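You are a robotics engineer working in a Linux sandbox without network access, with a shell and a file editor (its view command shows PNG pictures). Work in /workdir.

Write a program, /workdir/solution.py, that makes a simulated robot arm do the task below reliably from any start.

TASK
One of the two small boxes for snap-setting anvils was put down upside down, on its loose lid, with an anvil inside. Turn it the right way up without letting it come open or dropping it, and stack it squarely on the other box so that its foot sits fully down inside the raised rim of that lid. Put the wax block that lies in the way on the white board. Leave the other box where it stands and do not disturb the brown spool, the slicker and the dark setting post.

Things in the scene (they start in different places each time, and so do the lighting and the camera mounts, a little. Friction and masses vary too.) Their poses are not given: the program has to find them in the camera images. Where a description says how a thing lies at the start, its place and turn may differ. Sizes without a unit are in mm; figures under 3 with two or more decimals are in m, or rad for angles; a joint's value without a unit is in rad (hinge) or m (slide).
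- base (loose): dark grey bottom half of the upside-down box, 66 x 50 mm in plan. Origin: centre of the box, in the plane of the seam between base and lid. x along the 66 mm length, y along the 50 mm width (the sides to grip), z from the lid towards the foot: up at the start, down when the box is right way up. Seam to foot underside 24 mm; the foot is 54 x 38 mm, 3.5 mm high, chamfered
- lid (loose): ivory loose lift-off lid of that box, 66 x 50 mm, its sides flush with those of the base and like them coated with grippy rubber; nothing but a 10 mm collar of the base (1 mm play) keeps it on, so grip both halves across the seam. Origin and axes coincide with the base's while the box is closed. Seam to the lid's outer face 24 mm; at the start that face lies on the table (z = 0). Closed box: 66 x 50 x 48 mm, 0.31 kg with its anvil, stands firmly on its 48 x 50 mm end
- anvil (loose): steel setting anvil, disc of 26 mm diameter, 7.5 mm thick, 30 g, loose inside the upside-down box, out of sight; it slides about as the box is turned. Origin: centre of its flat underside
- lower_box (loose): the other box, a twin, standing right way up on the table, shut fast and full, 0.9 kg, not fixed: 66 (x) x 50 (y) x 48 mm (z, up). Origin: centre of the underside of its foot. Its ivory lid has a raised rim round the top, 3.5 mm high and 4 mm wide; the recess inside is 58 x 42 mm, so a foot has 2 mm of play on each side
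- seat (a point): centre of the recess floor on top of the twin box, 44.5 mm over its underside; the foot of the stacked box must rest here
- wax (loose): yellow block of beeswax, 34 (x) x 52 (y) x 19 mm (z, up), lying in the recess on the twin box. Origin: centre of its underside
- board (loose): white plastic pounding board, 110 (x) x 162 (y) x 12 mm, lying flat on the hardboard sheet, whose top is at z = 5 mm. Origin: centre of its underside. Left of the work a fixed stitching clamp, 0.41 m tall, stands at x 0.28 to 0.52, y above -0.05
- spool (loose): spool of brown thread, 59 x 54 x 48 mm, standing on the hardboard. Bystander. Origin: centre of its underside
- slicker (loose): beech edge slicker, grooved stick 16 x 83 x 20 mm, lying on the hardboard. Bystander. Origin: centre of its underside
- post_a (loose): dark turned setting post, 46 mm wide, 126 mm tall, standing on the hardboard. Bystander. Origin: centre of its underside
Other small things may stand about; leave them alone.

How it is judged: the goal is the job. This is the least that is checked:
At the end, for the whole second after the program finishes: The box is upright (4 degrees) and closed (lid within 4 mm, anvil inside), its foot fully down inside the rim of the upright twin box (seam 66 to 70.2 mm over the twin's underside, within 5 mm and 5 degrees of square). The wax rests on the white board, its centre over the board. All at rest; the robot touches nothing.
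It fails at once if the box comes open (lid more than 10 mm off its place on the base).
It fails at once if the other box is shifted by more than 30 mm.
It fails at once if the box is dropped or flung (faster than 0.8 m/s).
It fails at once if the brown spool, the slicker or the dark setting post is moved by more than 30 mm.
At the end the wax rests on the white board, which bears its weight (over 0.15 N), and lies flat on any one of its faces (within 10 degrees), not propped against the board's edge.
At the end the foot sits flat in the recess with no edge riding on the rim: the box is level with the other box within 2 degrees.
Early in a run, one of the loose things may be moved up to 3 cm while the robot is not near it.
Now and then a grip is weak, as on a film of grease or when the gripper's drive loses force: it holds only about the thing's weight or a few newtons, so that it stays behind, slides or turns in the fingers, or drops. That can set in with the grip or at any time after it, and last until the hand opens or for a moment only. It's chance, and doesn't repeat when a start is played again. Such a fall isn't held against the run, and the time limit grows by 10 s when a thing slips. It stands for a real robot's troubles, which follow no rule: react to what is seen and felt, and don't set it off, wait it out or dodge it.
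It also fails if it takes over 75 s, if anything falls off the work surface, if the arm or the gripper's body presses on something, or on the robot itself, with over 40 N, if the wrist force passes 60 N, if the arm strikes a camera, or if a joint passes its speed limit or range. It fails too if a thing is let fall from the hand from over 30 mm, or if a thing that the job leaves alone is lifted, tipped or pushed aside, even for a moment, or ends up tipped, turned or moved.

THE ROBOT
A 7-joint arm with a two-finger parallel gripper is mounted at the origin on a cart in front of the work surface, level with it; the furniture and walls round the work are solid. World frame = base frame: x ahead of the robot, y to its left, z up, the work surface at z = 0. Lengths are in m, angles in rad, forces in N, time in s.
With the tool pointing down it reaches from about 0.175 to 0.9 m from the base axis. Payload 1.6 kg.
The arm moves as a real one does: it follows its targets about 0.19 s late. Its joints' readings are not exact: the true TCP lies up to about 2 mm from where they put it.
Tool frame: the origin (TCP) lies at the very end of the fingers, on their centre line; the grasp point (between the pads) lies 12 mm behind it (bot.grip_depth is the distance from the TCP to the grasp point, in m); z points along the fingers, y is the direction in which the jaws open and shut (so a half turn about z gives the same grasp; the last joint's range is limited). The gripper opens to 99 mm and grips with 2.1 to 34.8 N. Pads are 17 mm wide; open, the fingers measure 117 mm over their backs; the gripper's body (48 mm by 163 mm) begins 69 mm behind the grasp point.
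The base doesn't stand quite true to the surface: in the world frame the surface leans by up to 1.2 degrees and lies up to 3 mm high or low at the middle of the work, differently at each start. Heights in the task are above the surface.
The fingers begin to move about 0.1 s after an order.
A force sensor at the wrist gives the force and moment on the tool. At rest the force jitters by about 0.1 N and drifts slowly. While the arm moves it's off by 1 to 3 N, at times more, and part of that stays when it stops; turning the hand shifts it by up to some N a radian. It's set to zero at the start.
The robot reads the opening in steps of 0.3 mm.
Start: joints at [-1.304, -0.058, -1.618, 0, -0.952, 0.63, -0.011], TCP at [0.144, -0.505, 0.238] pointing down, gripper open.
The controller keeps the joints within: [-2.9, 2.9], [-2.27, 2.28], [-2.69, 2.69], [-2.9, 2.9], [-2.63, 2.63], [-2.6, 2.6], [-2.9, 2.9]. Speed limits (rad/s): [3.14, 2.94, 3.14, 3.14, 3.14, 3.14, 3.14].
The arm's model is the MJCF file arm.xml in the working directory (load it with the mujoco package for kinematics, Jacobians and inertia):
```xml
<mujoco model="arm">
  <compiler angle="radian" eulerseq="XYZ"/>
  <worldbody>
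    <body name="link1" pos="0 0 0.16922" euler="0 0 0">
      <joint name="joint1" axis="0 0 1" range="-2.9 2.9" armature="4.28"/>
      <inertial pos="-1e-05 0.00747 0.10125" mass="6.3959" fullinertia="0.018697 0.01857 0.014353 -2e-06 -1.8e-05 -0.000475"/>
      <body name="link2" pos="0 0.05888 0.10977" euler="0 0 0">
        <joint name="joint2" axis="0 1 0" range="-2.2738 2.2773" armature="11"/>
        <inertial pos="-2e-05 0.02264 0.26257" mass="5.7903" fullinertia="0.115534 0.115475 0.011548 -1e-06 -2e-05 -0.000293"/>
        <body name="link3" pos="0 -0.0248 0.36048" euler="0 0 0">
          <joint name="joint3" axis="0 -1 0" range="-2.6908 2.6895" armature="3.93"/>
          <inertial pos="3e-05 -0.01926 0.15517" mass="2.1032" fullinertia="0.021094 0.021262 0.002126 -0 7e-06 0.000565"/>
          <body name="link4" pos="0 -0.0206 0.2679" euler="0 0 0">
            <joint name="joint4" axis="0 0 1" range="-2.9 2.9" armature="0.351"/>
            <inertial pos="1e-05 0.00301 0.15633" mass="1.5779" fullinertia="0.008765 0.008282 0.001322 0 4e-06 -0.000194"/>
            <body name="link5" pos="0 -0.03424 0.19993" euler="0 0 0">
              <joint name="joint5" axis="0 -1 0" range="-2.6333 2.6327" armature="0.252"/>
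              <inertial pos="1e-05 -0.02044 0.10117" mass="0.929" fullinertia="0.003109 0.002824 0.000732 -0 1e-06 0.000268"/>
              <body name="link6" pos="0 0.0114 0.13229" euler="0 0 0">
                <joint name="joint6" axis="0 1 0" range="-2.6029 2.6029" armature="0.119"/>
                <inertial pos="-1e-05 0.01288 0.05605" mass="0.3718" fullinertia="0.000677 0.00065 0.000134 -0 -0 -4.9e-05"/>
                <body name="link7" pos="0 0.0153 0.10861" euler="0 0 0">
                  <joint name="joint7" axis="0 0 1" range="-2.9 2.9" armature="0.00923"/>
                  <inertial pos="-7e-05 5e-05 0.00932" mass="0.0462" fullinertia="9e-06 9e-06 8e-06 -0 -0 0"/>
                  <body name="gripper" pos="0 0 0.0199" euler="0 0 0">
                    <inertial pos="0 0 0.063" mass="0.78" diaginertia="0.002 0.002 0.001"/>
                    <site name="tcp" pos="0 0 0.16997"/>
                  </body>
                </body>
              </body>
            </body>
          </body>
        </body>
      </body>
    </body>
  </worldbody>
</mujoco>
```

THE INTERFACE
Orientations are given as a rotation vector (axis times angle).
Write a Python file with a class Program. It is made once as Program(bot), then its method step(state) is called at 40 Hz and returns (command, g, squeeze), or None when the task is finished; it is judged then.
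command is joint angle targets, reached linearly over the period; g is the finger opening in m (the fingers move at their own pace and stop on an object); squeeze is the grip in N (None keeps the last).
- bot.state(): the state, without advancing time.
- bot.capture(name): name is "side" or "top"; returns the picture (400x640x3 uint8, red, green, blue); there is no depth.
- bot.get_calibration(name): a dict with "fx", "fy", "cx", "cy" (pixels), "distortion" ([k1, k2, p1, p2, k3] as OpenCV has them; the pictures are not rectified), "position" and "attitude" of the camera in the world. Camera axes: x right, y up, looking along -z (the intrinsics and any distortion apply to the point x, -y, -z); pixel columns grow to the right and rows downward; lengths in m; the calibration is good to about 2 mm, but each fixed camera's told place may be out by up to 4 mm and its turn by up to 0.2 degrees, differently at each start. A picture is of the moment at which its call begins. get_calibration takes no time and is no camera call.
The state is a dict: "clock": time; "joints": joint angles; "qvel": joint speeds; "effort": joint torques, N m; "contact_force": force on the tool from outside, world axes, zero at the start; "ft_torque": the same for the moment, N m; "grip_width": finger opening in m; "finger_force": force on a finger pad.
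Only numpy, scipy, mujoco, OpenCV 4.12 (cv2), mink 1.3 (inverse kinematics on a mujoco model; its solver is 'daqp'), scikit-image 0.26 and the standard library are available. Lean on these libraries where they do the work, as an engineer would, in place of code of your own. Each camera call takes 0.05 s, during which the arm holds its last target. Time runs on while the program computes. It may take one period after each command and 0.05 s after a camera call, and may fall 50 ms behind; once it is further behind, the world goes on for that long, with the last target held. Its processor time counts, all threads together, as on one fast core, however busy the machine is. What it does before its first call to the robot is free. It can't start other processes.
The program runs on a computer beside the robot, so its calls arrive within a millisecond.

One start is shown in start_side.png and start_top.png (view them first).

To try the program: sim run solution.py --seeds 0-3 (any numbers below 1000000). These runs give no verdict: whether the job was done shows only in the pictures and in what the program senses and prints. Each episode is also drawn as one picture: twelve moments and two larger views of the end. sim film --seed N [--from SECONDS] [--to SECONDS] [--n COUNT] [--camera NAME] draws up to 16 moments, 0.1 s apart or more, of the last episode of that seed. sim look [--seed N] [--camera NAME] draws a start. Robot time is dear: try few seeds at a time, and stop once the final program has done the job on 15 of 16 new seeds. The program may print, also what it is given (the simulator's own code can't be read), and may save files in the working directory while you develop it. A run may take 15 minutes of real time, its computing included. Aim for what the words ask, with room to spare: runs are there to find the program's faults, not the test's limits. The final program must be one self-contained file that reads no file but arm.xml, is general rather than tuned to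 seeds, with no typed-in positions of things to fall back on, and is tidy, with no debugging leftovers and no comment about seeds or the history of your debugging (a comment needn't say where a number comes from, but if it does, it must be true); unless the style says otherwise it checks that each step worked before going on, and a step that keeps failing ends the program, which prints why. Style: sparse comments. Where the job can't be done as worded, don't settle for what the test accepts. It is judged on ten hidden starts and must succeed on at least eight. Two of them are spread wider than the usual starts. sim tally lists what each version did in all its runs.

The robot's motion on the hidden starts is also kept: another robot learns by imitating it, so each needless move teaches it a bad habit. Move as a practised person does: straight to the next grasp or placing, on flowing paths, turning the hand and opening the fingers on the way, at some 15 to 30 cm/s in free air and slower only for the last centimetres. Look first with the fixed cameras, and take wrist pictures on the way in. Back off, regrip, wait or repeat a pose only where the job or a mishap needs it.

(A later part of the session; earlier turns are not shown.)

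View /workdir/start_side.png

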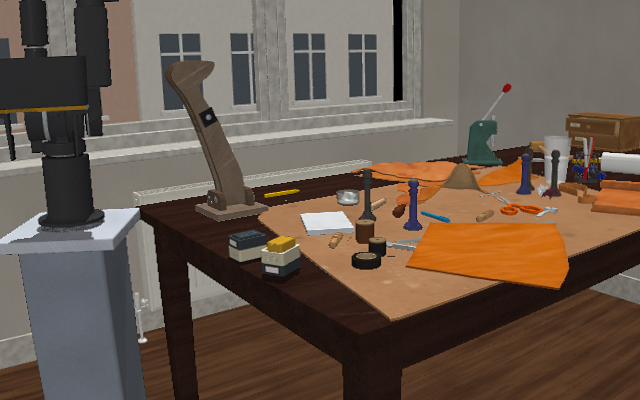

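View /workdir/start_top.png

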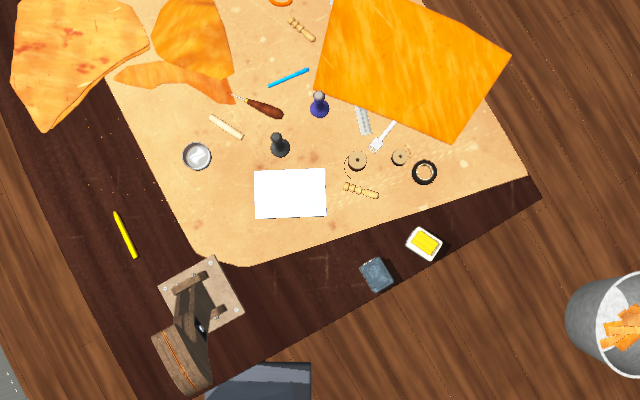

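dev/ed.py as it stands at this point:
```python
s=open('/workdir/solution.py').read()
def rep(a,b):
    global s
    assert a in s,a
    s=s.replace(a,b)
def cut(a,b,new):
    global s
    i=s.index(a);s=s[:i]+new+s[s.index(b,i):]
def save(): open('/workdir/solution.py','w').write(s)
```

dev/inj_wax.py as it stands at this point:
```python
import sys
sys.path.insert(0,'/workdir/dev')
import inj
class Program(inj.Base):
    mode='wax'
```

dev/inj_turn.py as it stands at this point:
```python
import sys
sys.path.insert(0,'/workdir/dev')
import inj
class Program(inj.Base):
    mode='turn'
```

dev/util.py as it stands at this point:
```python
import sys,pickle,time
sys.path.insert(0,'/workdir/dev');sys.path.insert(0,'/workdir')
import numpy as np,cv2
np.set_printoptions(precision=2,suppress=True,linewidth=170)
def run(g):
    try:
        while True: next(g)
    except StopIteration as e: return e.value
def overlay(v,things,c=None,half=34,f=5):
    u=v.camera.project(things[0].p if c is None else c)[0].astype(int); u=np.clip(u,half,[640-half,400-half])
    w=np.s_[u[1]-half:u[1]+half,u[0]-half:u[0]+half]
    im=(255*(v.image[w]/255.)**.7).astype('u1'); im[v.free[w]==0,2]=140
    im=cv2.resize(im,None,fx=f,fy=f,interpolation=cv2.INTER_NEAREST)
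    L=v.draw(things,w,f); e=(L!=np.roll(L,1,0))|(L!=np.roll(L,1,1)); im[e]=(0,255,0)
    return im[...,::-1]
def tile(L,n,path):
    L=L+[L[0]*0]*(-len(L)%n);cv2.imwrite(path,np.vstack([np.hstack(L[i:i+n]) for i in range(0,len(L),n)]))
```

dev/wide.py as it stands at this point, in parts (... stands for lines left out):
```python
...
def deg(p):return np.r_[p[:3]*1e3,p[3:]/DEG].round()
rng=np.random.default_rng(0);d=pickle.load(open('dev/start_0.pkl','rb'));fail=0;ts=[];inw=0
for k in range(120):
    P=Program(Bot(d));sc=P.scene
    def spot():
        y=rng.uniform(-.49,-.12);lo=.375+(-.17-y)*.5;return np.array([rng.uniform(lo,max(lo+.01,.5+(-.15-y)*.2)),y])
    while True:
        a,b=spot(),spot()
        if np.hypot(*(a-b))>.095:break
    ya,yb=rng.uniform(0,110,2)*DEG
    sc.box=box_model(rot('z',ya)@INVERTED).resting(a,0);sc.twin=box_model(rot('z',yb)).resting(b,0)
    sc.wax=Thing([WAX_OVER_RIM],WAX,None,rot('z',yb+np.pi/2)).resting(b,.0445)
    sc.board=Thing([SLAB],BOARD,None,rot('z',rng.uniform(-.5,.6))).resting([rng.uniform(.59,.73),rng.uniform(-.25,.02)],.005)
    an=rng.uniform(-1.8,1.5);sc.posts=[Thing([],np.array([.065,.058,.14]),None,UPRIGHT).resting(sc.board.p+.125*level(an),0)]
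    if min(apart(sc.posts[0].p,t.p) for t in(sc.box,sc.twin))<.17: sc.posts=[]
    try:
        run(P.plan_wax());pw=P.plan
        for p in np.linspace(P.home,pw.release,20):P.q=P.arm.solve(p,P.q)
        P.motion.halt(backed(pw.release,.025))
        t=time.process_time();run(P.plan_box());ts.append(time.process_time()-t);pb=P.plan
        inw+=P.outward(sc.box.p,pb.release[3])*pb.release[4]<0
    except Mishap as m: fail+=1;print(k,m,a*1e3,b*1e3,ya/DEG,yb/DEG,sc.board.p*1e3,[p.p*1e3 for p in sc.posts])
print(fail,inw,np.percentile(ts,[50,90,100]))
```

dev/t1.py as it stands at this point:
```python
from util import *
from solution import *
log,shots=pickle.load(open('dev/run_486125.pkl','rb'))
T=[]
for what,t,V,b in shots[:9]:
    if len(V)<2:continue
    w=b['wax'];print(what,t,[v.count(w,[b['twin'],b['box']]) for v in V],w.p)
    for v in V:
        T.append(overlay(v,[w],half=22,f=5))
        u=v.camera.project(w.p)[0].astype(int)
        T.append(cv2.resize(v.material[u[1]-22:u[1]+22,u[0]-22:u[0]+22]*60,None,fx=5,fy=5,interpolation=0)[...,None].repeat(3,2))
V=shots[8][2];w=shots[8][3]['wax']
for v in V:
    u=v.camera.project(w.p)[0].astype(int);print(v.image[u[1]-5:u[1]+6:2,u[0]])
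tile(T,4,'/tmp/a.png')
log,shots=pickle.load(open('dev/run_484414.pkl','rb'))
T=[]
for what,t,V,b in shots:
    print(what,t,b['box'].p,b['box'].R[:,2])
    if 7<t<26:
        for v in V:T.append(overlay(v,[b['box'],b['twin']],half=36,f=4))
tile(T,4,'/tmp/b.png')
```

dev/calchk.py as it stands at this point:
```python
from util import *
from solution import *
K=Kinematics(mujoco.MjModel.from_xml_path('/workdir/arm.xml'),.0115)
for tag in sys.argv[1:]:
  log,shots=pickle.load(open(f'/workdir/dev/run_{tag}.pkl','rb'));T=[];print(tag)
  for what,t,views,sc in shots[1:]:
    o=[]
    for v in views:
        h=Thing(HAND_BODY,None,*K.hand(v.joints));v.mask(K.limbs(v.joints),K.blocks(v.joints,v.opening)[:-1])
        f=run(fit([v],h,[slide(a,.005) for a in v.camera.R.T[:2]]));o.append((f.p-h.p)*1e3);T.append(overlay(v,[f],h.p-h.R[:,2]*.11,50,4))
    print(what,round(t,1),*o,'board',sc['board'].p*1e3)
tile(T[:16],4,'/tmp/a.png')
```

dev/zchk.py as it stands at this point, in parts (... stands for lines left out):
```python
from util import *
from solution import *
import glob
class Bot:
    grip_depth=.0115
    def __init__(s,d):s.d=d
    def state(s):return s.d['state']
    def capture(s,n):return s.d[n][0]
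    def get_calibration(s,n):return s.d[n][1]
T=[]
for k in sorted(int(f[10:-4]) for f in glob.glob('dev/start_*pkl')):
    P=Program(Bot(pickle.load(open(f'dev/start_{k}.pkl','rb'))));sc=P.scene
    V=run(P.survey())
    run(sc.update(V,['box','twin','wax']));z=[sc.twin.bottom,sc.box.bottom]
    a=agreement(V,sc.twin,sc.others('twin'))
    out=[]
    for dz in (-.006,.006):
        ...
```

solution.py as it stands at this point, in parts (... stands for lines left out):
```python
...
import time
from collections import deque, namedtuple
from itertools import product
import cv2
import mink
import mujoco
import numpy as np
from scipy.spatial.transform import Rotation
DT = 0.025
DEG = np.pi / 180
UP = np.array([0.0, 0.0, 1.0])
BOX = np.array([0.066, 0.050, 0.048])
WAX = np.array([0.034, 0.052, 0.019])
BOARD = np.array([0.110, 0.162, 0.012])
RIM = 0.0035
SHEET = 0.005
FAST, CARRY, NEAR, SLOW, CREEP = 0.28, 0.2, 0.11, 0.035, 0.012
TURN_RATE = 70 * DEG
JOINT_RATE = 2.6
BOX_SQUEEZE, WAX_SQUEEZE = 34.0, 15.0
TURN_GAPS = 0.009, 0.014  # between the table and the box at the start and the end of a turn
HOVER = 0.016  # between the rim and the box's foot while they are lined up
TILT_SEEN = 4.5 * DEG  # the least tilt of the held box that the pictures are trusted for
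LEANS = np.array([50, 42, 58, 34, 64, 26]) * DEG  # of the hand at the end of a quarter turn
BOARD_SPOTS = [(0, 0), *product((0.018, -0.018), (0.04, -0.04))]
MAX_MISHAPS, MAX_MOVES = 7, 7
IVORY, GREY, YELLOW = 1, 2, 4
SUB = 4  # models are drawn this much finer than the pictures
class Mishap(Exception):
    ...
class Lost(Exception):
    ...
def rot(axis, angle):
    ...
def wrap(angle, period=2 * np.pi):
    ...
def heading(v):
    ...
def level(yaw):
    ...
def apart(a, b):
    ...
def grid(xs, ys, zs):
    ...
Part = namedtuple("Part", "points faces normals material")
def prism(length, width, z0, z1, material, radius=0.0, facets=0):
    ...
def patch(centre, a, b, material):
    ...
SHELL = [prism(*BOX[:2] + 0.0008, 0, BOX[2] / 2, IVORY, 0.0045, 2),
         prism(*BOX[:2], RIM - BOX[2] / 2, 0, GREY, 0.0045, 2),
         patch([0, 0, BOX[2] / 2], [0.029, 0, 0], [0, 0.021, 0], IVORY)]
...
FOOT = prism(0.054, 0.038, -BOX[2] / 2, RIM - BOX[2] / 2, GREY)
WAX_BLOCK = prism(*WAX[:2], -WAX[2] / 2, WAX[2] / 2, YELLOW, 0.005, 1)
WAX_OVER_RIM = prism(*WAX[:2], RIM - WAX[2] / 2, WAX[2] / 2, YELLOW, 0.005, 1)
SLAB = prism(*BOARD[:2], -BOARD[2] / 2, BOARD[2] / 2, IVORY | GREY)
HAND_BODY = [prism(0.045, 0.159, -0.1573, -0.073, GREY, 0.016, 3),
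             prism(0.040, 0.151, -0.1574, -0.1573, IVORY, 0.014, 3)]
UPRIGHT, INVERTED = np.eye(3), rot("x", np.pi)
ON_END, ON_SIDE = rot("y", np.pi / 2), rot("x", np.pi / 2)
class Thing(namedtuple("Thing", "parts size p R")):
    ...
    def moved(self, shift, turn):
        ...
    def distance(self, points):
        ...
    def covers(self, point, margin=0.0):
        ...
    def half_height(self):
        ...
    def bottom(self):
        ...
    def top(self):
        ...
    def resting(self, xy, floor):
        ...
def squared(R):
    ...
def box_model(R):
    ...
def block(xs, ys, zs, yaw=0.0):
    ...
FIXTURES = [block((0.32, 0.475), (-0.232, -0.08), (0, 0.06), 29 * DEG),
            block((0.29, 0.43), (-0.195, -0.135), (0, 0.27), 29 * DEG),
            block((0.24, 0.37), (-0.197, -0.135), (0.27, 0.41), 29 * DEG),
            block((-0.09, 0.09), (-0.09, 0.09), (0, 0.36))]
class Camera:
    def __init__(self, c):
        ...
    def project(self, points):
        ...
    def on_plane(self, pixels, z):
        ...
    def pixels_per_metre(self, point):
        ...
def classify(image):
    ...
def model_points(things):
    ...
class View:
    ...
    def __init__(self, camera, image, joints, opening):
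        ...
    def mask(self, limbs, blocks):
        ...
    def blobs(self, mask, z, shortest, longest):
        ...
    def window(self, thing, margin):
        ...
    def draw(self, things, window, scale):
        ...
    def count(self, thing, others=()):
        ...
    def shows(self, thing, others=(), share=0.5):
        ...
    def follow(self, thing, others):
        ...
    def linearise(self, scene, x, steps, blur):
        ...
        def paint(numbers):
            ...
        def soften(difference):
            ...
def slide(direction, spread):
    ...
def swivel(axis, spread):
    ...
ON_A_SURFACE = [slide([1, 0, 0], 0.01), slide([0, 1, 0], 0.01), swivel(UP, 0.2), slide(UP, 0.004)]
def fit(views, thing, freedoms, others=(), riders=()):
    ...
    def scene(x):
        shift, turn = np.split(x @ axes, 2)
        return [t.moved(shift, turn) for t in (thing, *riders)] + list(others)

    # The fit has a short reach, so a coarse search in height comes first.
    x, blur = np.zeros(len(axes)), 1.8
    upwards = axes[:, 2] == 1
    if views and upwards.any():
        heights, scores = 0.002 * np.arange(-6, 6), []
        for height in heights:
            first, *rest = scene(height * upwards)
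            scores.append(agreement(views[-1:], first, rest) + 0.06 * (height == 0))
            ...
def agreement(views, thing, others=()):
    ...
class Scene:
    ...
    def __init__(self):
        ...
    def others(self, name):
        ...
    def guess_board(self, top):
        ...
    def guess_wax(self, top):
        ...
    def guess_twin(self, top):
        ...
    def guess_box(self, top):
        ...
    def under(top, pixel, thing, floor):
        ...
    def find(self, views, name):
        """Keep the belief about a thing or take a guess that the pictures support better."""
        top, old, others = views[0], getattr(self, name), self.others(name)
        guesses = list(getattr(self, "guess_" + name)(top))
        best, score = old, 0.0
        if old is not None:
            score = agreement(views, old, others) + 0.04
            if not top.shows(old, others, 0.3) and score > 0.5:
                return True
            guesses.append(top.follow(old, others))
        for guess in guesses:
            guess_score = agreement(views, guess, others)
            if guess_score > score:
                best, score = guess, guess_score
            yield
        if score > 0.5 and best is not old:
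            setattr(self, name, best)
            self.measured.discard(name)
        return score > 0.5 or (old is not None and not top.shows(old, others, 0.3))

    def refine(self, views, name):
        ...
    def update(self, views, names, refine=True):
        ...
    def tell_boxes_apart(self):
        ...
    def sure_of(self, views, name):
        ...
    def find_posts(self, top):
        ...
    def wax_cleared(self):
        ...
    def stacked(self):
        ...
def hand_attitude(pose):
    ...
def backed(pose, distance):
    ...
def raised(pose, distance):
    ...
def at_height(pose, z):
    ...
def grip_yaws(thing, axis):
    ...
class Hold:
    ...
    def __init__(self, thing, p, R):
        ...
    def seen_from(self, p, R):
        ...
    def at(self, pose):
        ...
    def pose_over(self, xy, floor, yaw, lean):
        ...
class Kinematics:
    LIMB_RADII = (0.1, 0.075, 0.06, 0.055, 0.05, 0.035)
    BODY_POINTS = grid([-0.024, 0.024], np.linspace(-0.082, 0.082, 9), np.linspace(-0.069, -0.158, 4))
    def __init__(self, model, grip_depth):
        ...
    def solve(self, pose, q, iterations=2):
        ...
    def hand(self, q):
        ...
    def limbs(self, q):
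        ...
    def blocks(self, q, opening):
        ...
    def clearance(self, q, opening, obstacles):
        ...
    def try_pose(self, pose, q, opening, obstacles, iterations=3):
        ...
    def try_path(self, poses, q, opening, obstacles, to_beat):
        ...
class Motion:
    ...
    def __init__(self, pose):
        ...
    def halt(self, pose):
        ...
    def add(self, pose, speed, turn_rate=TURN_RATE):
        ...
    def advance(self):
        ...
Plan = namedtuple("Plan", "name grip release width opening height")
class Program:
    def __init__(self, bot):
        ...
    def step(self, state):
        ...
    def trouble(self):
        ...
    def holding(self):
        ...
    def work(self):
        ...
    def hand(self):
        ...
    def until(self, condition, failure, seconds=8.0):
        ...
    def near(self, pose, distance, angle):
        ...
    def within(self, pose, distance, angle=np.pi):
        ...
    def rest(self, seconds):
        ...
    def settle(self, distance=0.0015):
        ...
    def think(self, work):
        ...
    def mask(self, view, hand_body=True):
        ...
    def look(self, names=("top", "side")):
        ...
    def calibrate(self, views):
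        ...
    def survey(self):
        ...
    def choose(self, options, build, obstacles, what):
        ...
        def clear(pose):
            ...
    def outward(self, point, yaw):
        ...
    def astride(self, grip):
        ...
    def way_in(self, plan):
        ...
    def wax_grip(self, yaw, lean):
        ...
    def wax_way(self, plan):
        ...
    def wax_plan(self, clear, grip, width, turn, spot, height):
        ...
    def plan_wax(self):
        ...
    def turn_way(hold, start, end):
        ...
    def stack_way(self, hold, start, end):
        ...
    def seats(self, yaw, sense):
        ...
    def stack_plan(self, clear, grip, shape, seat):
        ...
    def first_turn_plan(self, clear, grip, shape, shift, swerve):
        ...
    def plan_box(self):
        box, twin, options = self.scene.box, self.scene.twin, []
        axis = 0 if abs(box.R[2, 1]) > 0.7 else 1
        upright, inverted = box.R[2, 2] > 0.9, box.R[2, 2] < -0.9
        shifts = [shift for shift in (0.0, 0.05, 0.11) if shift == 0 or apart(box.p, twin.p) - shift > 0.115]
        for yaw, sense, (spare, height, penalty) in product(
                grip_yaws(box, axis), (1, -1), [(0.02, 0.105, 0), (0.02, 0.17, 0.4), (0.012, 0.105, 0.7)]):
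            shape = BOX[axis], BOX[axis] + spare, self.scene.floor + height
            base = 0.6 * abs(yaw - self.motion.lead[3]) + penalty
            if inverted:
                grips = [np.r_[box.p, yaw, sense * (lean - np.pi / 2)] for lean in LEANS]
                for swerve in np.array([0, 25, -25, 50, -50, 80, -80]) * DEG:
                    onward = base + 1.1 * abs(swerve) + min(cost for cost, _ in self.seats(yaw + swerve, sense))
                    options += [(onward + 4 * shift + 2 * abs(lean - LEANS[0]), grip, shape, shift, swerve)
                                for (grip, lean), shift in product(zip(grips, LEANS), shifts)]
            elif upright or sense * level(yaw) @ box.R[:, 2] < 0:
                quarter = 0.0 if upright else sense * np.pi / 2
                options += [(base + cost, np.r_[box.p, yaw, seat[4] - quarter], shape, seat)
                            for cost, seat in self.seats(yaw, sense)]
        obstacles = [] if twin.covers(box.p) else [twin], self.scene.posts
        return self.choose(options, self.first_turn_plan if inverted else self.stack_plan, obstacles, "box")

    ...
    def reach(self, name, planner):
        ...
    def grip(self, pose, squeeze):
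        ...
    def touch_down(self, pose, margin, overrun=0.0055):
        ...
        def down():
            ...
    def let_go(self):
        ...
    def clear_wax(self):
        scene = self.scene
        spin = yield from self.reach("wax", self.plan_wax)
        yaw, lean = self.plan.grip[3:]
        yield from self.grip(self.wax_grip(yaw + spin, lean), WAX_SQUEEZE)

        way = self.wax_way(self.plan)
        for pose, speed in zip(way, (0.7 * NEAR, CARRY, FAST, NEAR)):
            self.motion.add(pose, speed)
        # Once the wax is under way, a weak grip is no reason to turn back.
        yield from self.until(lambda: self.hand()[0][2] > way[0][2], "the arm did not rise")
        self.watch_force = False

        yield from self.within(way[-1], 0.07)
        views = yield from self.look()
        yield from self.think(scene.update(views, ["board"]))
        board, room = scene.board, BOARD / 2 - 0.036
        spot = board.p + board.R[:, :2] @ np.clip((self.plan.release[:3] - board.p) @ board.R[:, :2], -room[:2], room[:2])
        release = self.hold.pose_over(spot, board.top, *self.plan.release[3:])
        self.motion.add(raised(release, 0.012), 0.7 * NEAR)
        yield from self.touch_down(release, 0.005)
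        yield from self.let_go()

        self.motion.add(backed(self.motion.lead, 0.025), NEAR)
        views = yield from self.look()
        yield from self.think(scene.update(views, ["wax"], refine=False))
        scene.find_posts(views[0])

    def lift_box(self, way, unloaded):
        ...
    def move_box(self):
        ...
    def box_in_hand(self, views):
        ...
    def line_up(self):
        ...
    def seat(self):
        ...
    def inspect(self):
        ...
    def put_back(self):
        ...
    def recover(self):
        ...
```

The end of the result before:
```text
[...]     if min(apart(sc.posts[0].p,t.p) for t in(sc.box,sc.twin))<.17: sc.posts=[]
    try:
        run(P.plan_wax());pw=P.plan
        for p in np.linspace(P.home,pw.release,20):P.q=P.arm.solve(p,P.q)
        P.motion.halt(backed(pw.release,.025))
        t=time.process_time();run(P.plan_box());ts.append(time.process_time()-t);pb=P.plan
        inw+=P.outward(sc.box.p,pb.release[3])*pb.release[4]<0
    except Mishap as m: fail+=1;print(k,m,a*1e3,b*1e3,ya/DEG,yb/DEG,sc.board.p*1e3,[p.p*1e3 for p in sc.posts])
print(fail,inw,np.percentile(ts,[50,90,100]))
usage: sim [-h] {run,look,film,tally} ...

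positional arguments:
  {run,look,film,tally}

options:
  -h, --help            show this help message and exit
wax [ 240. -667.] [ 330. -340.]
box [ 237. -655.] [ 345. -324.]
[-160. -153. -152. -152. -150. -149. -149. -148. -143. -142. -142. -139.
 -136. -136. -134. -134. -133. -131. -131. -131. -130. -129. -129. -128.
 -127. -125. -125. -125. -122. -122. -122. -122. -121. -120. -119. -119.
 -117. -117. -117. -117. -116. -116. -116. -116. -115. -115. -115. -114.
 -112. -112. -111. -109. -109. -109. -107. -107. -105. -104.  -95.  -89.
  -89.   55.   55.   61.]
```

```bash
cd /workdir && cat > dev/wide2.py <<'E'
src=open('dev/wide.py').read()
src=src.replace("    try:\n","    if k not in(54,59,106,111):continue\n    try:\n").replace("    except Mishap as m: fail+=1;","    except Mishap as m: dbg();fail+=1;")
def dbg():
    for yaw in grip_yaws(sc.box,1):
        o=[]
        for lean in (-64,-50,-40,-26,-15,0,15,26,40,50,64):
            pose=np.r_[sc.box.p,yaw,lean*DEG];q=np.clip([heading(pose), 0.3, -1.6, 0, -0.9, 0.6, heading(pose) - pose[3]], -2.6, 2.6)
            o.append(P.arm.try_pose(pose,q,.062,([sc.twin],sc.posts),6)[1]*1e3)
        print(round(yaw/DEG),np.round(o))
exec(src.replace("print(fail,inw,np.percentile(ts,[50,90,100]))",""))
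E
python dev/wide2.py
```

```text
14 [-1000.     4.    13.     9.     7.     2.     4.     5.     0.    -3.   -15.]
-166 [-1000. -1000. -1000.     5.     4.     2.     7.     9.    12.     3. -1000.]
54 there is no clear way to move the box [ 365.52 -130.93] [ 447.38 -200.92] 14.286087725044808 40.26883395377244 [ 624.1  -170.52   11.  ] [array([ 738.53, -220.84,   70.  ])]
87 [ -2.  12.  22.  39.  34.  14. -13. -21. -16. -22. -17.]
-93 [-17. -22. -16. -21. -13.  14.  34.  39.  22.  12.  -2.]
59 there is no clear way to move the box [ 393.9  -173.84] [ 475.08 -298.77] 86.901684977888 51.149153019302496 [669.25  14.13  11.  ] [array([783.63, -36.3 ,  70.  ])]
16 [-1000.    11.    10.     9.     7.     5.     7.     5.     2.    -3.    -9.]
-164 [-1000. -1000. -1000.     5.     7.     5.     7.     9.    10. -1000. -1000.]
106 there is no clear way to move the box [ 392.96 -131.22] [ 493.58 -245.62] 16.135705510052336 95.73781761732306 [723.88  -9.78  11.  ] [array([754.11, 111.51,  70.  ])]
16 [-1000.     8.     8.     8.     3.     5.     8.     6.     3.    -3.   -11.]
-164 [-1000. -1000. -1000.     6.     8.     5.     3.     8.     8.     8. -1000.]
111 there is no clear way to move the box [ 411.52 -121.29] [ 440.38 -238.96] 15.643966468906726 21.28880094739825 [686.36  17.22  11.  ] [array([ 695.49, -107.45,   70.  ])]
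```

```bash
cd /workdir && cp solution.py /tmp/keep.py && sed -i 's/for shift in (0.0, 0.05, 0.11) if shift == 0 or apart(box.p, twin.p) - shift > 0.115\]/for shift in (0.0, 0.05, 0.11) if shift == 0 or apart(box.p, twin.p) - shift > 0.095]/' solution.py && python dev/wide.py | cut -c1-100; cp /tmp/keep.py solution.py
```

```text
54 there is no clear way to move the box [ 365.52 -130.93] [ 447.38 -200.92] 14.286087725044808 40.2
111 there is no clear way to move the box [ 411.52 -121.29] [ 440.38 -238.96] 15.643966468906726 21.
2 19 [0.08 0.28 7.09]
```

```bash
cd /workdir/dev && python - <<'E'
from ed import *
rep('''        shifts = [shift for shift in (0.0, 0.05, 0.11) if shift == 0 or apart(box.p, twin.p) - shift > 0.115]
''','''        room = apart(box.p, twin.p) - 0.098
        shifts = {shift: 4 * shift + 2 * (room - shift < 0.017) for shift in (0.05, 0.11) if shift < room} | {0.0: 0.0}
''')
rep("onward + 4 * shift + 2","onward + shifts[shift] + 2")
save()
E
cd ..; python dev/wide.py | cut -c1-100; sed -i 's/def line_up(s):\n        h=/&/' dev/wrap.py; sim run dev/inj_wax.py --seeds 41 | cut -c1-200;  sim run dev/inj_turn.py --seeds 42 | cut -c1-200
```

```text
54 there is no clear way to move the box [ 365.52 -130.93] [ 447.38 -200.92] 14.286087725044808 40.2
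111 there is no clear way to move the box [ 411.52 -121.29] [ 440.38 -238.96] 15.643966468906726 21.
2 19 [0.08 0.28 7.17]
seed 41: ran (37.73 s)
  peaks (forces smoothed over 0.04 s; joint_speed as a share of its limit): {'wrist_N': 7.13, 'joint_speed': 0.55}
  printed:
    At 4.2 s: the wax slipped out of the fingers.
    At 9.0 s: the grip on the wax went weak.
    At 26.4 s: the grip on the box went weak.
    At 34.3 s: the wax is not to be seen.
    Done: the box is stacked and the wax is on the board.
    tag 486125
    2.00 cal [array([2.2, 1.5, 0.3]), array([ 1.1, -0.4, -1.1])]
    2.20 reach wax [ 535.2 -381.1   57.5] yaw -42.7 twin [ 537.3 -382.4   27.5] yaw 49.0 [ 531.5 -386.5   65.  -132.4   25. ] [ 640.  -173.9   37.5 -132.4   25. ] ag 0.73
    3.95 INJECT
    7.85 reach wax [ 561.1 -270.4   16. ] yaw -63.8 twin [ 537.3 -382.4   27.5] yaw 49.0 [ 558.6 -271.7   23.5 -153.5   25. ] [ 656.5 -177.2   34.3 -153.5   25. ] ag 0.82
    9.93 touch -1.2
    14.10 reach wax [ 559.5 -269.6   15.8] yaw -65.0 twin [ 537.6 -382.2   27.1] yaw 49.2 [ 557.  -270.8   23.3 -154.7   25. ] [ 656.5 -177.2   34.2 -154.7   25. ] ag 0.81
    17.27 touch 4.8
    19.32 reach box [ 471.  -239.1   25. ] yaw 76.7 twin [ 537.6 -382.2   27.1] yaw 49.2 [ 471.1 -239.1   25.  -103.3   56. ] [ 471.1 -239.1   34.  -128.3  -34. ] ag 0.92
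    21.40 lift w 3.9
    23.68 touch 1.5
    24.20 reach box [ 472.1 -234.9   34.1] yaw 52.4 twin [ 537.7 -382.3   27.1] yaw 49.2 [ 470.9 -239.3   35.5 -128.4   48. ] [ 537.6 -382.2   71.6 -130.8  -42. ] ag 0.91
    26.45 lift w 3.1
    27.40 touch 6.6
    28.45 reach box [ 470.8 -234.2   33.7] yaw 52.5 twin [ 537.7 -382.2   27.1] yaw 49.1 [ 470.8 -234.3   33.9 -127.3   48. ] [ 537.6 -382.3   71.6 -130.9  -42. ] ag 0.90
    29.52 lift w 3.9
    31.95 lineup [ 535.5 -385.    75.4 -131.   -42. ] d [ 2.2  2.7 -2.8] ag 0.86
    33.00 touch -0.9
    34.27 end off [-0.1 -0.1 -0.8] tilt 0.0 [ 537.7 -382.4   71.7] yaw 49.0 twin [ 537.7 -382.2   28. ] yaw 49.1 wax on board [-1.7 -0.9 15.4]
    36.42 end off [ 0.3  0.8 -0.7] tilt 0.8 [ 537.2 -381.5   71.9] yaw 50.1 twin [ 537.7 -382.2   28.1] yaw 49.1 wax on board [-1.6 -0.9 15.3]
seed 41 drawn, picture: /workdir/pics/film_85_41.png
1 run
seed 42: ran (29.92 s)
  peaks (forces smoothed over 0.04 s; joint_speed as a share of its limit): {'wrist_N': 8.81, 'joint_speed': 0.81}
  printed:
    At 11.7 s: the box slipped out of the fingers.
    The box does not sit fully down in the rim.
    Done: the box is stacked and the wax is on the board.
    tag 484414
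    1.98 cal [array([-0.8,  4. , -0. ]), array([-0.8, -0.6, -2.7])]
    2.12 reach wax [ 521.  -410.    54.1] yaw -21.2 twin [ 523.5 -410.1   24.1] yaw 67.0 [ 521.2 -417.9   65.  -110.9   25. ] [ 650.3 -165.8   37.5 -110.9   25. ] ag 0.87
    6.03 touch -1.0
    7.97 reach box [ 450.1 -156.1   27.6] yaw 81.2 twin [ 523.5 -410.1   24.1] yaw 67.0 [ 450.  -156.1   27.6  -99.1   56. ] [ 480.6 -261.8   36.6  -19.1  -34. ] ag 0.91
    10.03 lift w 3.8
    11.30 INJECT
    16.23 reach box [ 462.  -223.7   36. ] yaw -47.4 twin [ 523.4 -410.    24.5] yaw 67.2 [ 462.  -223.6   35.3  -47.6   56. ] [ 523.4 -410.    69.    67.2  -34. ] ag 0.92
    18.23 lift w 4.2
    21.35 lineup [ 523.8 -410.9   71.8   67.3  -34. ] d [-0.4  1.  -2.7] ag 0.87
    22.20 touch 1.5
    23.52 end off [-2.  -0.6  1.5] tilt 0.0 [ 522.9 -412.    70.6] yaw 67.6 twin [ 523.1 -409.9   24.6] yaw 67.2 wax on board [  4.1 -18.1  16.5]
    24.23 reach box [ 523.2 -412.    70.7] yaw 67.6 twin [ 523.2 -409.9   24.6] yaw 67.2 [ 522.9 -412.    70.6   67.6  -50. ] [ 523.1 -409.9   69.1   67.2  -50. ] ag 0.90
    26.02 lift w 3.3
    26.40 lineup [ 523.1 -409.7   69.3   67.   -50. ] d [ 0.1 -0.3 -0.1] ag 0.89
    27.30 touch 1.5
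    28.60 end off [-0.9  0.2  0.2] tilt 0.1 [ 522.5 -410.7   69.1] yaw 67.0 twin [ 523.  -409.9   24.4] yaw 67.2 wax on board [  4.1 -18.1  16.5]
seed 42 drawn, picture: /workdir/pics/film_86_42.png
1 run
```

```bash
cd /workdir && cat > dev/t3.py <<'E'
from util import *
from solution import *
log,shots=pickle.load(open('dev/run_486125.pkl','rb'))
T=[]
for what,t,V,b in shots:
    if len(V)<2 or t<17 or (what!='end' and what!='survey' and t>20):continue
    w=b['wax'];print(what,t,[v.count(w,[b['twin'],b['box']]) for v in V],w.p)
    for v in V:
        T.append(overlay(v,[w],half=26,f=5))
        u=v.camera.project(w.p)[0].astype(int)
        T.append(cv2.resize(v.material[u[1]-26:u[1]+26,u[0]-26:u[0]+26]*60,None,fx=5,fy=5,interpolation=0)[...,None].repeat(3,2))
tile(T,4,'/tmp/a.png')
E
python dev/t3.py
```

View /tmp/a.png

```text
reach box 19.325 [(np.int64(292), np.int64(374), 360.9400926788803), (np.int64(162), np.int64(290), 276.43433061102405)] [ 0.66 -0.18  0.03]
survey 28.175 [(np.int64(290), np.int64(372), 358.03827616223134), (np.int64(184), np.int64(291), 276.3424598816782)] [ 0.66 -0.18  0.03]
end 34.275 [(np.int64(10), np.int64(341), 358.03827616223134), (np.int64(196), np.int64(291), 276.3424598816782)] [ 0.66 -0.18  0.03]
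survey 34.7 [(np.int64(25), np.int64(372), 358.03827616223134), (np.int64(194), np.int64(291), 276.3424598816782)] [ 0.66 -0.18  0.03]
survey 36.25 [(np.int64(290), np.int64(371), 357.9866423737258), (np.int64(183), np.int64(290), 276.35068625980057)] [ 0.66 -0.18  0.03]
end 36.425 [(np.int64(290), np.int64(371), 357.9866423737258), (np.int64(187), np.int64(290), 276.35068625980057)] [ 0.66 -0.18  0.03]
```

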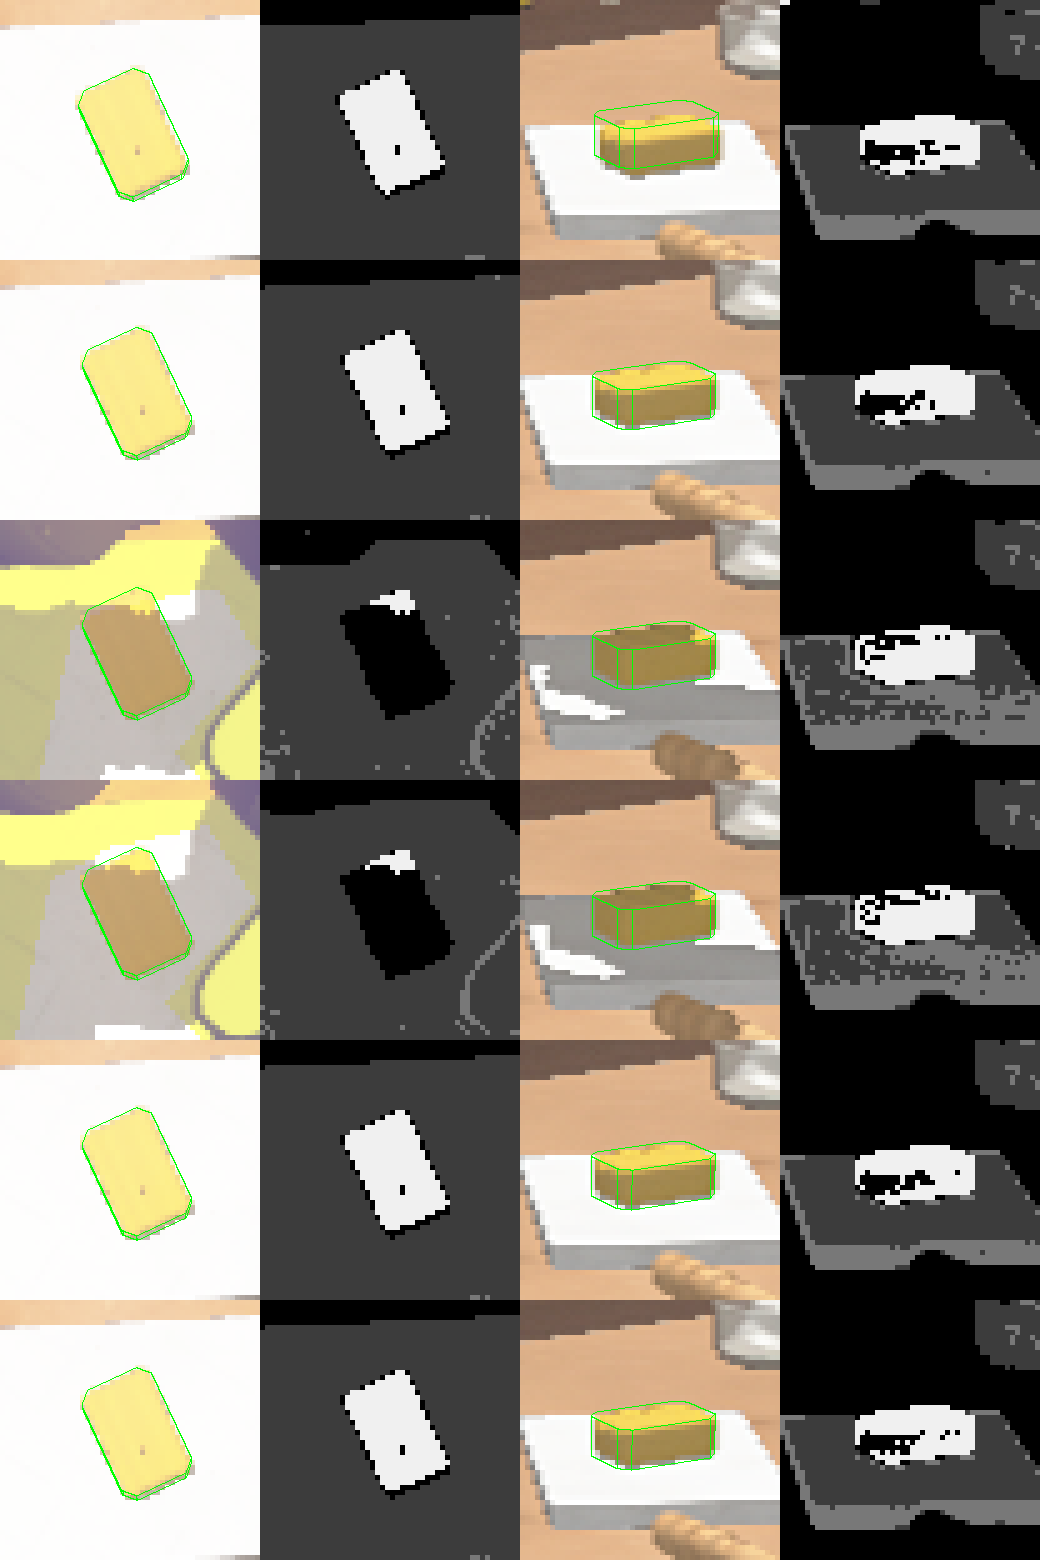

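```bash
cd /workdir/dev && python - <<'E'
from ed import *
rep('''        return score > 0.5 or (old is not None and not top.shows(old, others, 0.3))
''','''        if score > 0.5 or old is None:
            return score > 0.5
        return not top.shows(old, others, 0.3) or agreement(views[1:], old, others) > 0.55
''')
rep('''        board, room = scene.board, BOARD / 2 - 0.036
        spot = board.p + board.R[:, :2] @ np.clip((self.plan.release[:3] - board.p) @ board.R[:, :2], -room[:2], room[:2])
''','''        board, axes, room = scene.board, scene.board.R[:, :2], BOARD[:2] / 2 - 0.036
        spot = board.p + axes @ np.clip((self.plan.release[:3] - board.p) @ axes, -room, room)
''')
rep("first, *rest = scene(height * upwards)\n            scores.append(agreement(views[-1:], first, rest)","first, *around = scene(height * upwards)\n            scores.append(agreement(views[-1:], first, around)")
save()
E
cd ..; awk 'length>120{print FILENAME": "FNR}' solution.py; python - <<'E'
import ast,re
s=open('/workdir/solution.py').read();t=ast.parse(s)
names={n.name for n in ast.walk(t) if isinstance(n,(ast.FunctionDef,ast.ClassDef))}|{n.id for n in ast.walk(t) if isinstance(n,ast.Name) and isinstance(n.ctx,ast.Store)}
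print([n for n in names if len(re.findall(r'\b'+n+r'\b',s))<2])
E
grep -n '#' solution.py | cut -c1-170; md5sum solution.py; sim run solution.py --seeds 1000-1003
```

```text
['guess_twin', 'Program', 'guess_board', 'guess_wax', 'guess_box']
31:TURN_GAPS = 0.009, 0.014  # between the table and the box at the start and the end of a turn
32:HOVER = 0.016  # between the rim and the box's foot while they are lined up
33:TILT_SEEN = 4.5 * DEG  # the least tilt of the held box that the pictures are trusted for
34:LEANS = np.array([50, 42, 58, 34, 64, 26]) * DEG  # of the hand at the end of a quarter turn
39:SUB = 4  # models are drawn this much finer than the pictures
74:# ---------------------------------------------------------------- models
98:# The box's z axis points from its foot to its lid here. The bright lid looks a little larger than it is.
159:# The fixed stitching clamp (foot, stem, head) and the arm's own base.
166:# ---------------------------------------------------------------- vision
194:    pale_yellow = (g - b > 0.77 * (r - b)) & (b < 0.64 * r)  # as under glare
293:        # The background is continued inwards from round the models; each face takes its mean colour.
345:    # The fit has a short reach, so a coarse search in height comes first.
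358:            # A camera has no say in shifts along its line of sight, or in turns across it.
513:# ---------------------------------------------------------------- the arm
514:# A hand pose is (x, y, z, yaw, lean): the grasp point, with the wrist leaning towards the yaw.
668:# ---------------------------------------------------------------- the job
670:# grip and release are hand poses; height is the least height of the hand when it travels.
680:        self.arm.solve(np.array([0, 0, 1, 0, 0]), model.qpos0)  # loads the solver before the clock starts
747:    # ---- waiting, looking and thinking
793:            # The arm holds its target during a capture; a double stride before and after evens that out.
825:    # ---- planning
975:    # ---- handling
1017:        # Closing jaws centre the thing and turn it square.
1035:            # The force reading drifts while the hand is still turning.
1063:        # Once the wax is under way, a weak grip is no reason to turn back.
1186:    # ---- mishaps
1207:        # A thing in a weak grip only sags, and its landing may not be felt.
94924fc94aea368a3435622eb5de74f2  solution.py
seed 1000: ran (21.05 s)
  peaks (forces smoothed over 0.04 s; joint_speed as a share of its limit): {'wrist_N': 8.07, 'joint_speed': 0.44}
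  printed:
    Done: the box is stacked and the wax is on the board.
seed 1001: ran (23.92 s)
  peaks (forces smoothed over 0.04 s; joint_speed as a share of its limit): {'wrist_N': 8.66, 'joint_speed': 0.47}
  printed:
    At 14.4 s: the box stayed behind.
    Done: the box is stacked and the wax is on the board.
seed 1002: ran (4.9 s)
  peaks (forces smoothed over 0.04 s; joint_speed as a share of its limit): {'wrist_N': 0.03, 'joint_speed': 0.0}
  printed:
    At 0.0 s: the twin is not to be seen.
    At 0.5 s: the twin is not to be seen.
    At 1.0 s: the twin is not to be seen.
    At 1.5 s: the twin is not to be seen.
    At 2.0 s: the twin is not to be seen.
    At 2.5 s: the twin is not to be seen.
    At 3.0 s: the twin is not to be seen.
    At 3.5 s: the twin is not to be seen.
    Giving up after 8 mishaps, the last being that the twin is not to be seen.
seed 1003: ran (20.97 s)
  peaks (forces smoothed over 0.04 s; joint_speed as a share of its limit): {'wrist_N': 7.68, 'joint_speed': 0.46}
  printed:
    Done: the box is stacked and the wax is on the board.
seed 1000 drawn, picture: /workdir/pics/film_90_1000.png
seed 1001 drawn, picture: /workdir/pics/film_90_1001.png
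seed 1002 drawn, picture: /workdir/pics/film_90_1002.png
seed 1003 drawn, picture: /workdir/pics/film_90_1003.png
4 run
```

```bash
cd /workdir && sim look --help; sim look --seed 1002 --camera top; sim look --seed 1002 --camera side; ls dev/*.py; ls -t pics | head -4
```

```text
usage: sim look [-h] [--seed SEED] [--camera CAMERA]

options:
  -h, --help       show this help message and exit
  --seed SEED
  --camera CAMERA
picture: /workdir/pics/look_3.png
picture: /workdir/pics/look_4.png
dev/calchk.py
dev/clamp.py
dev/cls.py
dev/diag.py
dev/ed.py
dev/exp1.py
dev/grab.py
dev/hand.py
dev/hand2.py
dev/hand3.py
dev/head.py
dev/hold.py
dev/inj.py
dev/inj_carry.py
dev/inj_rim.py
dev/inj_turn.py
dev/inj_wax.py
dev/lag.py
dev/lay.py
dev/lu.py
dev/off.py
dev/replay.py
dev/show.py
dev/t1.py
dev/t2.py
dev/t3.py
dev/tr.py
dev/tw.py
dev/util.py
dev/v1.py
dev/wide.py
dev/wide2.py
dev/wrap.py
dev/zchk.py
dev/zchk2.py
dev/zchk3.py
look_4.png
look_3.png
film_90_1003.png
film_90_1002.png
```

```bash
cd /workdir && cat dev/grab.py; sim run dev/grab.py --seeds 1002; ls -t dev/start_* | head -1
```

View /workdir/pics/look_3.png

```text
import pickle, os, glob, numpy as np
class Program:
    def __init__(s,bot):
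        s.bot=bot
        d={n:(bot.capture(n),bot.get_calibration(n)) for n in('top','side')}
        d['state']=bot.state()
        k=int(d['top'][1]['position'][0]*1e6)
        pickle.dump(d,open(f'/workdir/dev/start_{k}.pkl','wb'))
    def step(s,st): return None
seed 1002: ran (1.4 s)
  peaks (forces smoothed over 0.04 s; joint_speed as a share of its limit): {'wrist_N': 0.01, 'joint_speed': 0.0}
1 run
dev/start_512182.pkl
```

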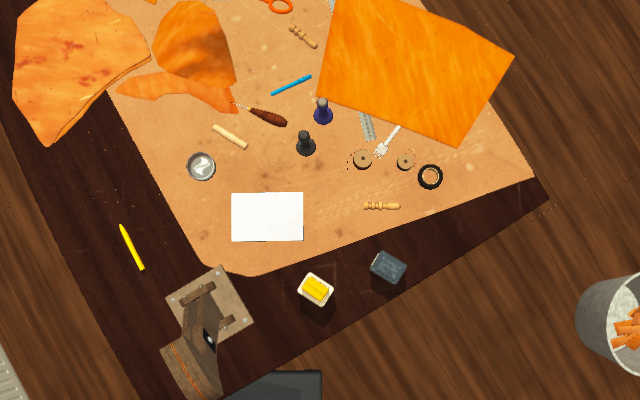

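```bash
cd /workdir && cat > dev/t4.py <<'E'
exec(open('dev/zchk.py').read().split('T=[]')[0])
P=Program(Bot(pickle.load(open(f'dev/start_{sys.argv[1]}.pkl','rb'))));sc=P.scene
V=run(P.look());T=[]
for n in("wax","twin","box","board"):
    for g in getattr(sc,'guess_'+n)(V[0]):
        print(n,g.p,[v.count(g,sc.others(n)) for v in V],agreement(V,g,sc.others(n)))
        for v in V:
            T.append(overlay(v,[g]+sc.others(n),half=26,f=5));u=np.clip(v.camera.project(g.p)[0].astype(int),26,370)
            T.append(cv2.resize(v.material[u[1]-26:u[1]+26,u[0]-26:u[0]+26]*60,(260,260),interpolation=0)[...,None].repeat(3,2))
    if not run(sc.find(V,n)):break
tile(T,4,'/tmp/a.png')
E
python dev/t4.py 512182
```

View /tmp/a.png

```text
wax [ 0.47 -0.19  0.05] [(np.int64(373), np.int64(387), 378.2014068365097), (np.int64(182), np.int64(236), 228.07494061242323)] 0.8371040723981901
wax [0.58 0.23 0.05] [(np.int64(130), np.int64(390), 383.64421125588706), (np.int64(0), np.int64(137), 131.71880287723616)] 0.2292768959435626
twin [ 0.47 -0.19  0.02] [(np.int64(133), np.int64(350), 721.9687626417726), (np.int64(341), np.int64(758), 766.2743209818145)] 0.41289198606271776
```

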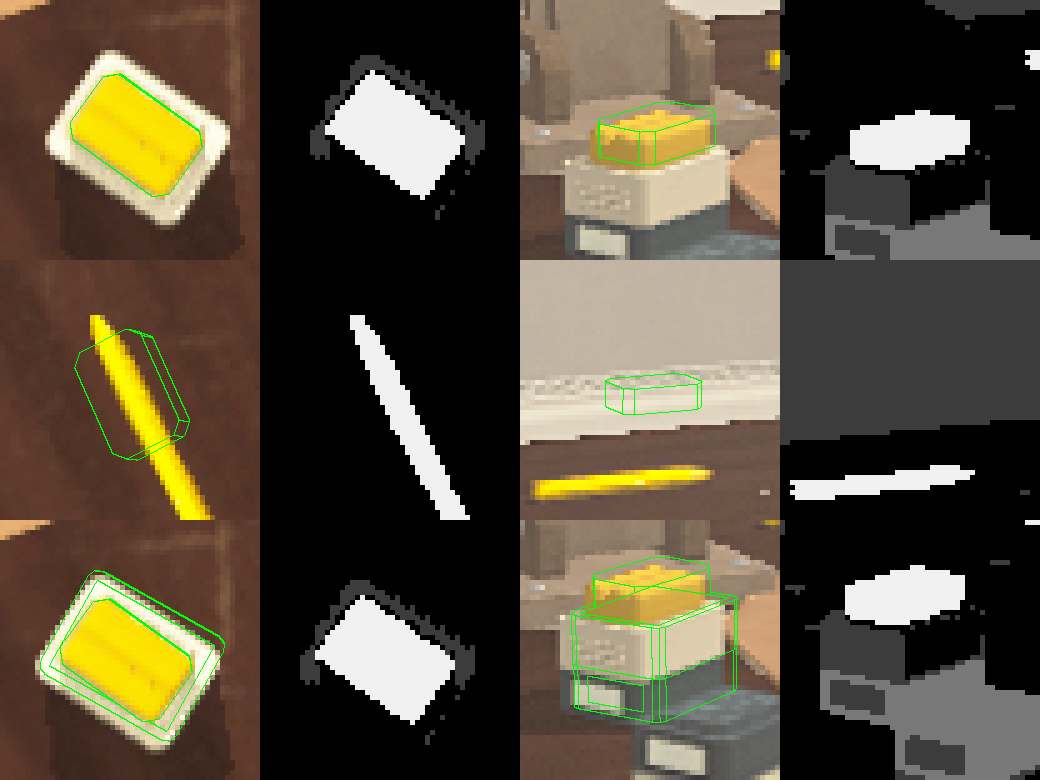

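```bash
cd /workdir && cat > dev/t5.py <<'E'
exec(open('dev/zchk.py').read().split('T=[]')[0])
import solution as S
old=S.classify
def loose(image):
    m=old(image);r,g,b=cv2.split(image.astype('f4'))
    m[(m==0)&(g>.86*r)&(b>.62*r)&(r>80)&(b>r-70)]=1
    return m
rows=[]
for k in sorted(int(f[10:-4]) for f in glob.glob('dev/start_*pkl')):
    S.classify=loose if k==512182 else old
    P=Program(Bot(pickle.load(open(f'dev/start_{k}.pkl','rb'))));sc=P.scene
    V=run(P.survey());run(sc.update(V,['box','twin','wax','board']))
    row=[k]
    for v in V:
        def px(t,mat,others):
            win=v.window(t,1);mats=np.array([0]+[p.material for p in t.parts for _ in p.faces]+[0]*60)
            m=cv2.erode((mats[v.draw([t]+others,win,1)]==mat).astype('u1'),np.ones((3,3)))>0
            return v.image[win][m].astype(float)
        iv=px(sc.twin,1,[sc.wax,sc.box]);iv=iv[iv[:,2]>.55*iv[:,0]]
        o=np.argsort(iv[:,2]/iv[:,0]);iv=iv[o[len(o)//8:len(o)//3]].mean(0)
        bd=np.median(px(sc.board,3,[]),0)
        ring=v.camera.project([sc.board.p+.12*level(a) for a in np.linspace(-1.8,1.8,60)]).astype(int)
        sh=np.median(v.image[ring[:,1],ring[:,0]],0)
        gr=np.median(px(sc.box,2,[sc.twin,sc.wax]),0)
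        row+=[*iv,*sh,*bd,*gr]
    rows.append(row)
A=np.array(rows);np.save('/tmp/col.npy',A)
np.set_printoptions(precision=0,linewidth=200,threshold=1e5)
print(A[np.argsort(A[:,15]/A[:,13])].astype(int))
E
python dev/t5.py
```

```text
[[    16    243    240    208    229    175    107    254    254    251    130    135    131    158    140    110    177    121     77    238    231    222     43     47     48]
 [     9    253    253    253    236    184    128    255    255    255    217    224    218    165    147    116    219    156    102    254    252    249     64     62     60]
 [512182    218    200    154    225    156     87    253    252    248     84     94     95    188    168    133    194    134     88    244    239    229     68     68     66]
 [519753    222    205    165    242    182    107    254    254    252     95    106    108    180    161    128    173    120     75    227    222    210     45     48     48]
 [    23    229    213    173    230    160     95    253    253    250     78     86     91    142    128    101    200    138     89    248    245    238     40     44     45]
 [    10    255    255    252    248    197    128    255    255    255    178    184    186    156    140    113    185    134     93    229    224    213     75     69     63]
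 [495390    249    242    208    246    188    114    255    254    253    113    121    119    149    135    108    200    140     90    243    240    232     64     74     77]
 [     4    255    255    255    233    176    120    255    255    255    196    206    205    139    125    101    225    165    111    255    255    255     46     48     50]
 [     1    255    254    244    241    179    104    255    255    254    119    132    131    174    159    128    192    134     87    244    242    236     64     71     72]
 [    22    254    254    254    239    182    124    255    255    255    183    194    198    135    122     99    198    144     99    249    247    244     65     62     59]
 [497983    223    209    171    241    188    118    255    255    255     68     77     80    181    168    134    172    122     80    226    226    219     52     55     54]
 [479566    251    252    250    225    165    108    254    255    255    189    202    203    138    126    103    224    166    114    254    254    253     71     70     67]
 [501634    253    253    248    237    188    134    255    255    255    168    175    173    117    108     87    222    162    107    254    254    252     36     40     41]
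 [494872    250    250    237    243    198    138    255    255    255    178    185    183    139    128    104    241    184    120    255    255    255     55     62     65]
 [533275    252    252    238    240    185    120    255    255    255    150    157    155    136    125    102    197    138     90    247    246    242     45     51     52]
 [     5    254    254    254    235    177    116    255    255    255    169    187    191    127    117     96    192    140     96    247    247    244     74     76     78]
 [483461    247    243    219    234    178    116    254    254    253    145    155    157    126    117     95    221    157    104    253    253    251     42     43     44]
 [    14    254    253    248    246    191    119    255    255    254    150    161    165    150    137    113    189    132     89    236    234    230     50     56     58]
 [    15    254    255    254    241    188    123    255    255    255    165    183    189    138    128    105    204    147     96    251    251    249     54     61     63]
 [474894    248    241    217    230    168    103    254    254    253    104    116    121    155    142    117    230    168    112    254    254    253     43     48     50]
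 [490882    248    249    234    226    164    104    254    254    254    127    139    143    157    145    119    221    156    101    254    254    253     47     52     55]
 [464688    244    238    208    224    159     94    251    251    249     80     95     96    180    166    137    183    129     86    233    232    229     50     56     59]
 [    18    255    254    250    239    177    108    254    254    254    137    150    153    137    127    104    216    152    101    251    251    249     46     50     52]
 [     8    254    254    254    240    184    119    255    255    255    176    191    195    151    139    116    227    167    115    254    254    254     85     72     71]
 [484778    254    254    254    234    177    117    255    255    255    177    192    197    155    144    119    218    159    110    253    253    253     68     63     66]
 [    17    254    254    254    242    193    135    255    255    255    196    208    211    129    120     99    189    138     96    246    246    244     37     43     44]
 [519396    240    235    214    249    206    132    255    255    255    109    126    133    196    180    150    161    115     79    204    203    199     55     55     55]
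 [465970    255    254    253    243    188    122    255    255    255    160    173    180    129    119     99    220    156    104    253    253    253     64     70     73]
 [    11    238    231    203    235    172    108    254    254    254     89    103    110    164    151    126    177    128     90    224    223    221     63     62     60]
 [    21    254    254    251    237    184    123    254    254    254    172    183    187    138    129    106    168    119     78    227    228    225     40     45     46]
 [539564    253    252    245    238    182    120    254    254    254    137    149    156    117    109     90    205    145     95    250    250    248     39     43     45]
 [526660    255    255    252    245    191    119    255    255    255    155    169    173    158    146    122    223    161    111    252    251    249     52     50     51]
 [516425    225    220    198    235    178    115    255    255    255    126    142    147    147    136    113    216    152    103    251    251    250     41     43     45]
 [     2    255    255    254    242    186    121    255    255    255    186    198    205    125    115     96    206    147    100    250    250    249     49     54     57]
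 [504759    254    254    254    241    192    136    255    255    255    164    175    177    151    141    117    205    146     94    250    250    249     48     55     58]
 [479678    255    255    254    237    182    116    254    255    254    167    181    187    148    137    114    231    170    115    254    254    254     51     54     55]
 [480271    251    247    229    225    157     96    252    252    251    112    123    128    158    147    122    181    134     94    236    235    232     62     63     63]
 [502827    247    241    217    233    178    126    255    255    254    103    116    121    167    157    130    172    121     80    231    232    229     53     60     64]
 [461114    225    214    182    241    185    116    239    240    239     93    107    115    142    132    110    206    147    101    166    163    159     51     55     57]
 [515762    253    252    243    242    190    128    255    255    255    139    151    160    139    128    108    200    144    101    246    246    244     62     59     57]
 [509595    253    251    239    241    188    129    254    254    254    160    170    176    131    122    102    182    131     88    238    238    236     45     48     46]
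 [506418    254    254    254    233    175    117    255    255    255    135    154    163    120    111     93    201    147    103    249    250    249     69     72     72]
 [509849    254    254    254    243    192    126    255    255    255    212    226    228    121    113     94    229    167    109    255    255    254     48     55     58]
 [497159    239    239    228    225    163    108    254    254    254    124    140    148    155    144    121    220    157    106    253    253    252     51     51     53]
 [524075    254    254    254    242    189    125    255    255    255    211    227    231    130    123    102    218    159    108    253    253    253     65     60     61]
 [    12    254    254    254    240    183    118    255    255    255    200    215    221    135    126    106    227    169    114    254    254    254     53     58     60]
 [508932    253    253    252    238    181    121    255    255    255    174    184    188    146    138    115    203    146     99    248    249    249     42     47     49]
 [    20    230    225    201    232    171    108    252    252    251    100    102    102    137    129    108    177    128     89    223    224    223     61     70     75]
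 [505001    252    248    228    241    182    114    255    255    255    103    118    121    131    122    103    191    135     92    247    247    247     47     54     56]
 [500314    252    251    245    227    164    108    254    254    254    116    130    138    148    139    116    225    166    113    253    253    253     39     45     46]
 [485633    255    255    254    242    189    124    255    255    255    206    222    227    127    120    100    223    167    114    254    254    254     39     43     44]
 [481255    248    244    226    237    182    121    253    254    254    108    119    125    149    139    117    193    139     96    238    239    238     52     59     62]
 [     7    252    252    251    226    161    104    254    254    254    149    162    168    140    133    111    244    197    140    255    255    255     51     53     54]
 [465217    214    210    186    233    175    109    253    254    254    117    134    139    143    134    113    193    138     94    249    249    249     67     75     82]
 [     3    254    252    238    246    193    119    255    255    255    110    124    128    148    138    117    207    149    102    249    250    249     57     64     65]
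 [    13    255    255    253    242    191    126    255    255    255    184    197    200    155    145    123    225    165    114    253    254    254     54     60     63]
 [499711    255    255    252    245    200    130    255    255    255    150    167    173    170    159    135    198    151    105    248    249    248     48     54     57]
 [     0    232    228    209    240    183    116    254    255    254    140    154    159    143    135    113    196    146    107    248    249    248     42     46     49]
 [    19    251    251    243    235    182    128    255    255    255    135    145    152    150    142    119    214    155    105    253    253    253     51     60     62]
 [526406    254    254    253    238    182    122    255    255    255    208    220    226    137    130    109    228    170    116    254    254    254     57     56     58]
 [     6    249    248    247    230    171    120    254    254    254    161    174    183    148    138    118    190    135     95    244    245    246     40     46     51]
 [511739    254    254    249    245    196    128    255    255    255    130    146    154    119    113     95    209    150    101    250    251    250     43     49     51]
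 [485215    254    254    254    240    183    118    255    255    255    166    185    192    129    121    103    240    183    128    255    255    255     83     87     86]
 [499234    252    250    238    229    169    110    253    253    253    123    137    144    154    144    123    184    132     91    236    238    239     43     49     52]
 [500997    253    253    252    237    179    114    255    255    255    196    214    220    154    145    125    221    163    110    254    254    255     50     56     60]]
```

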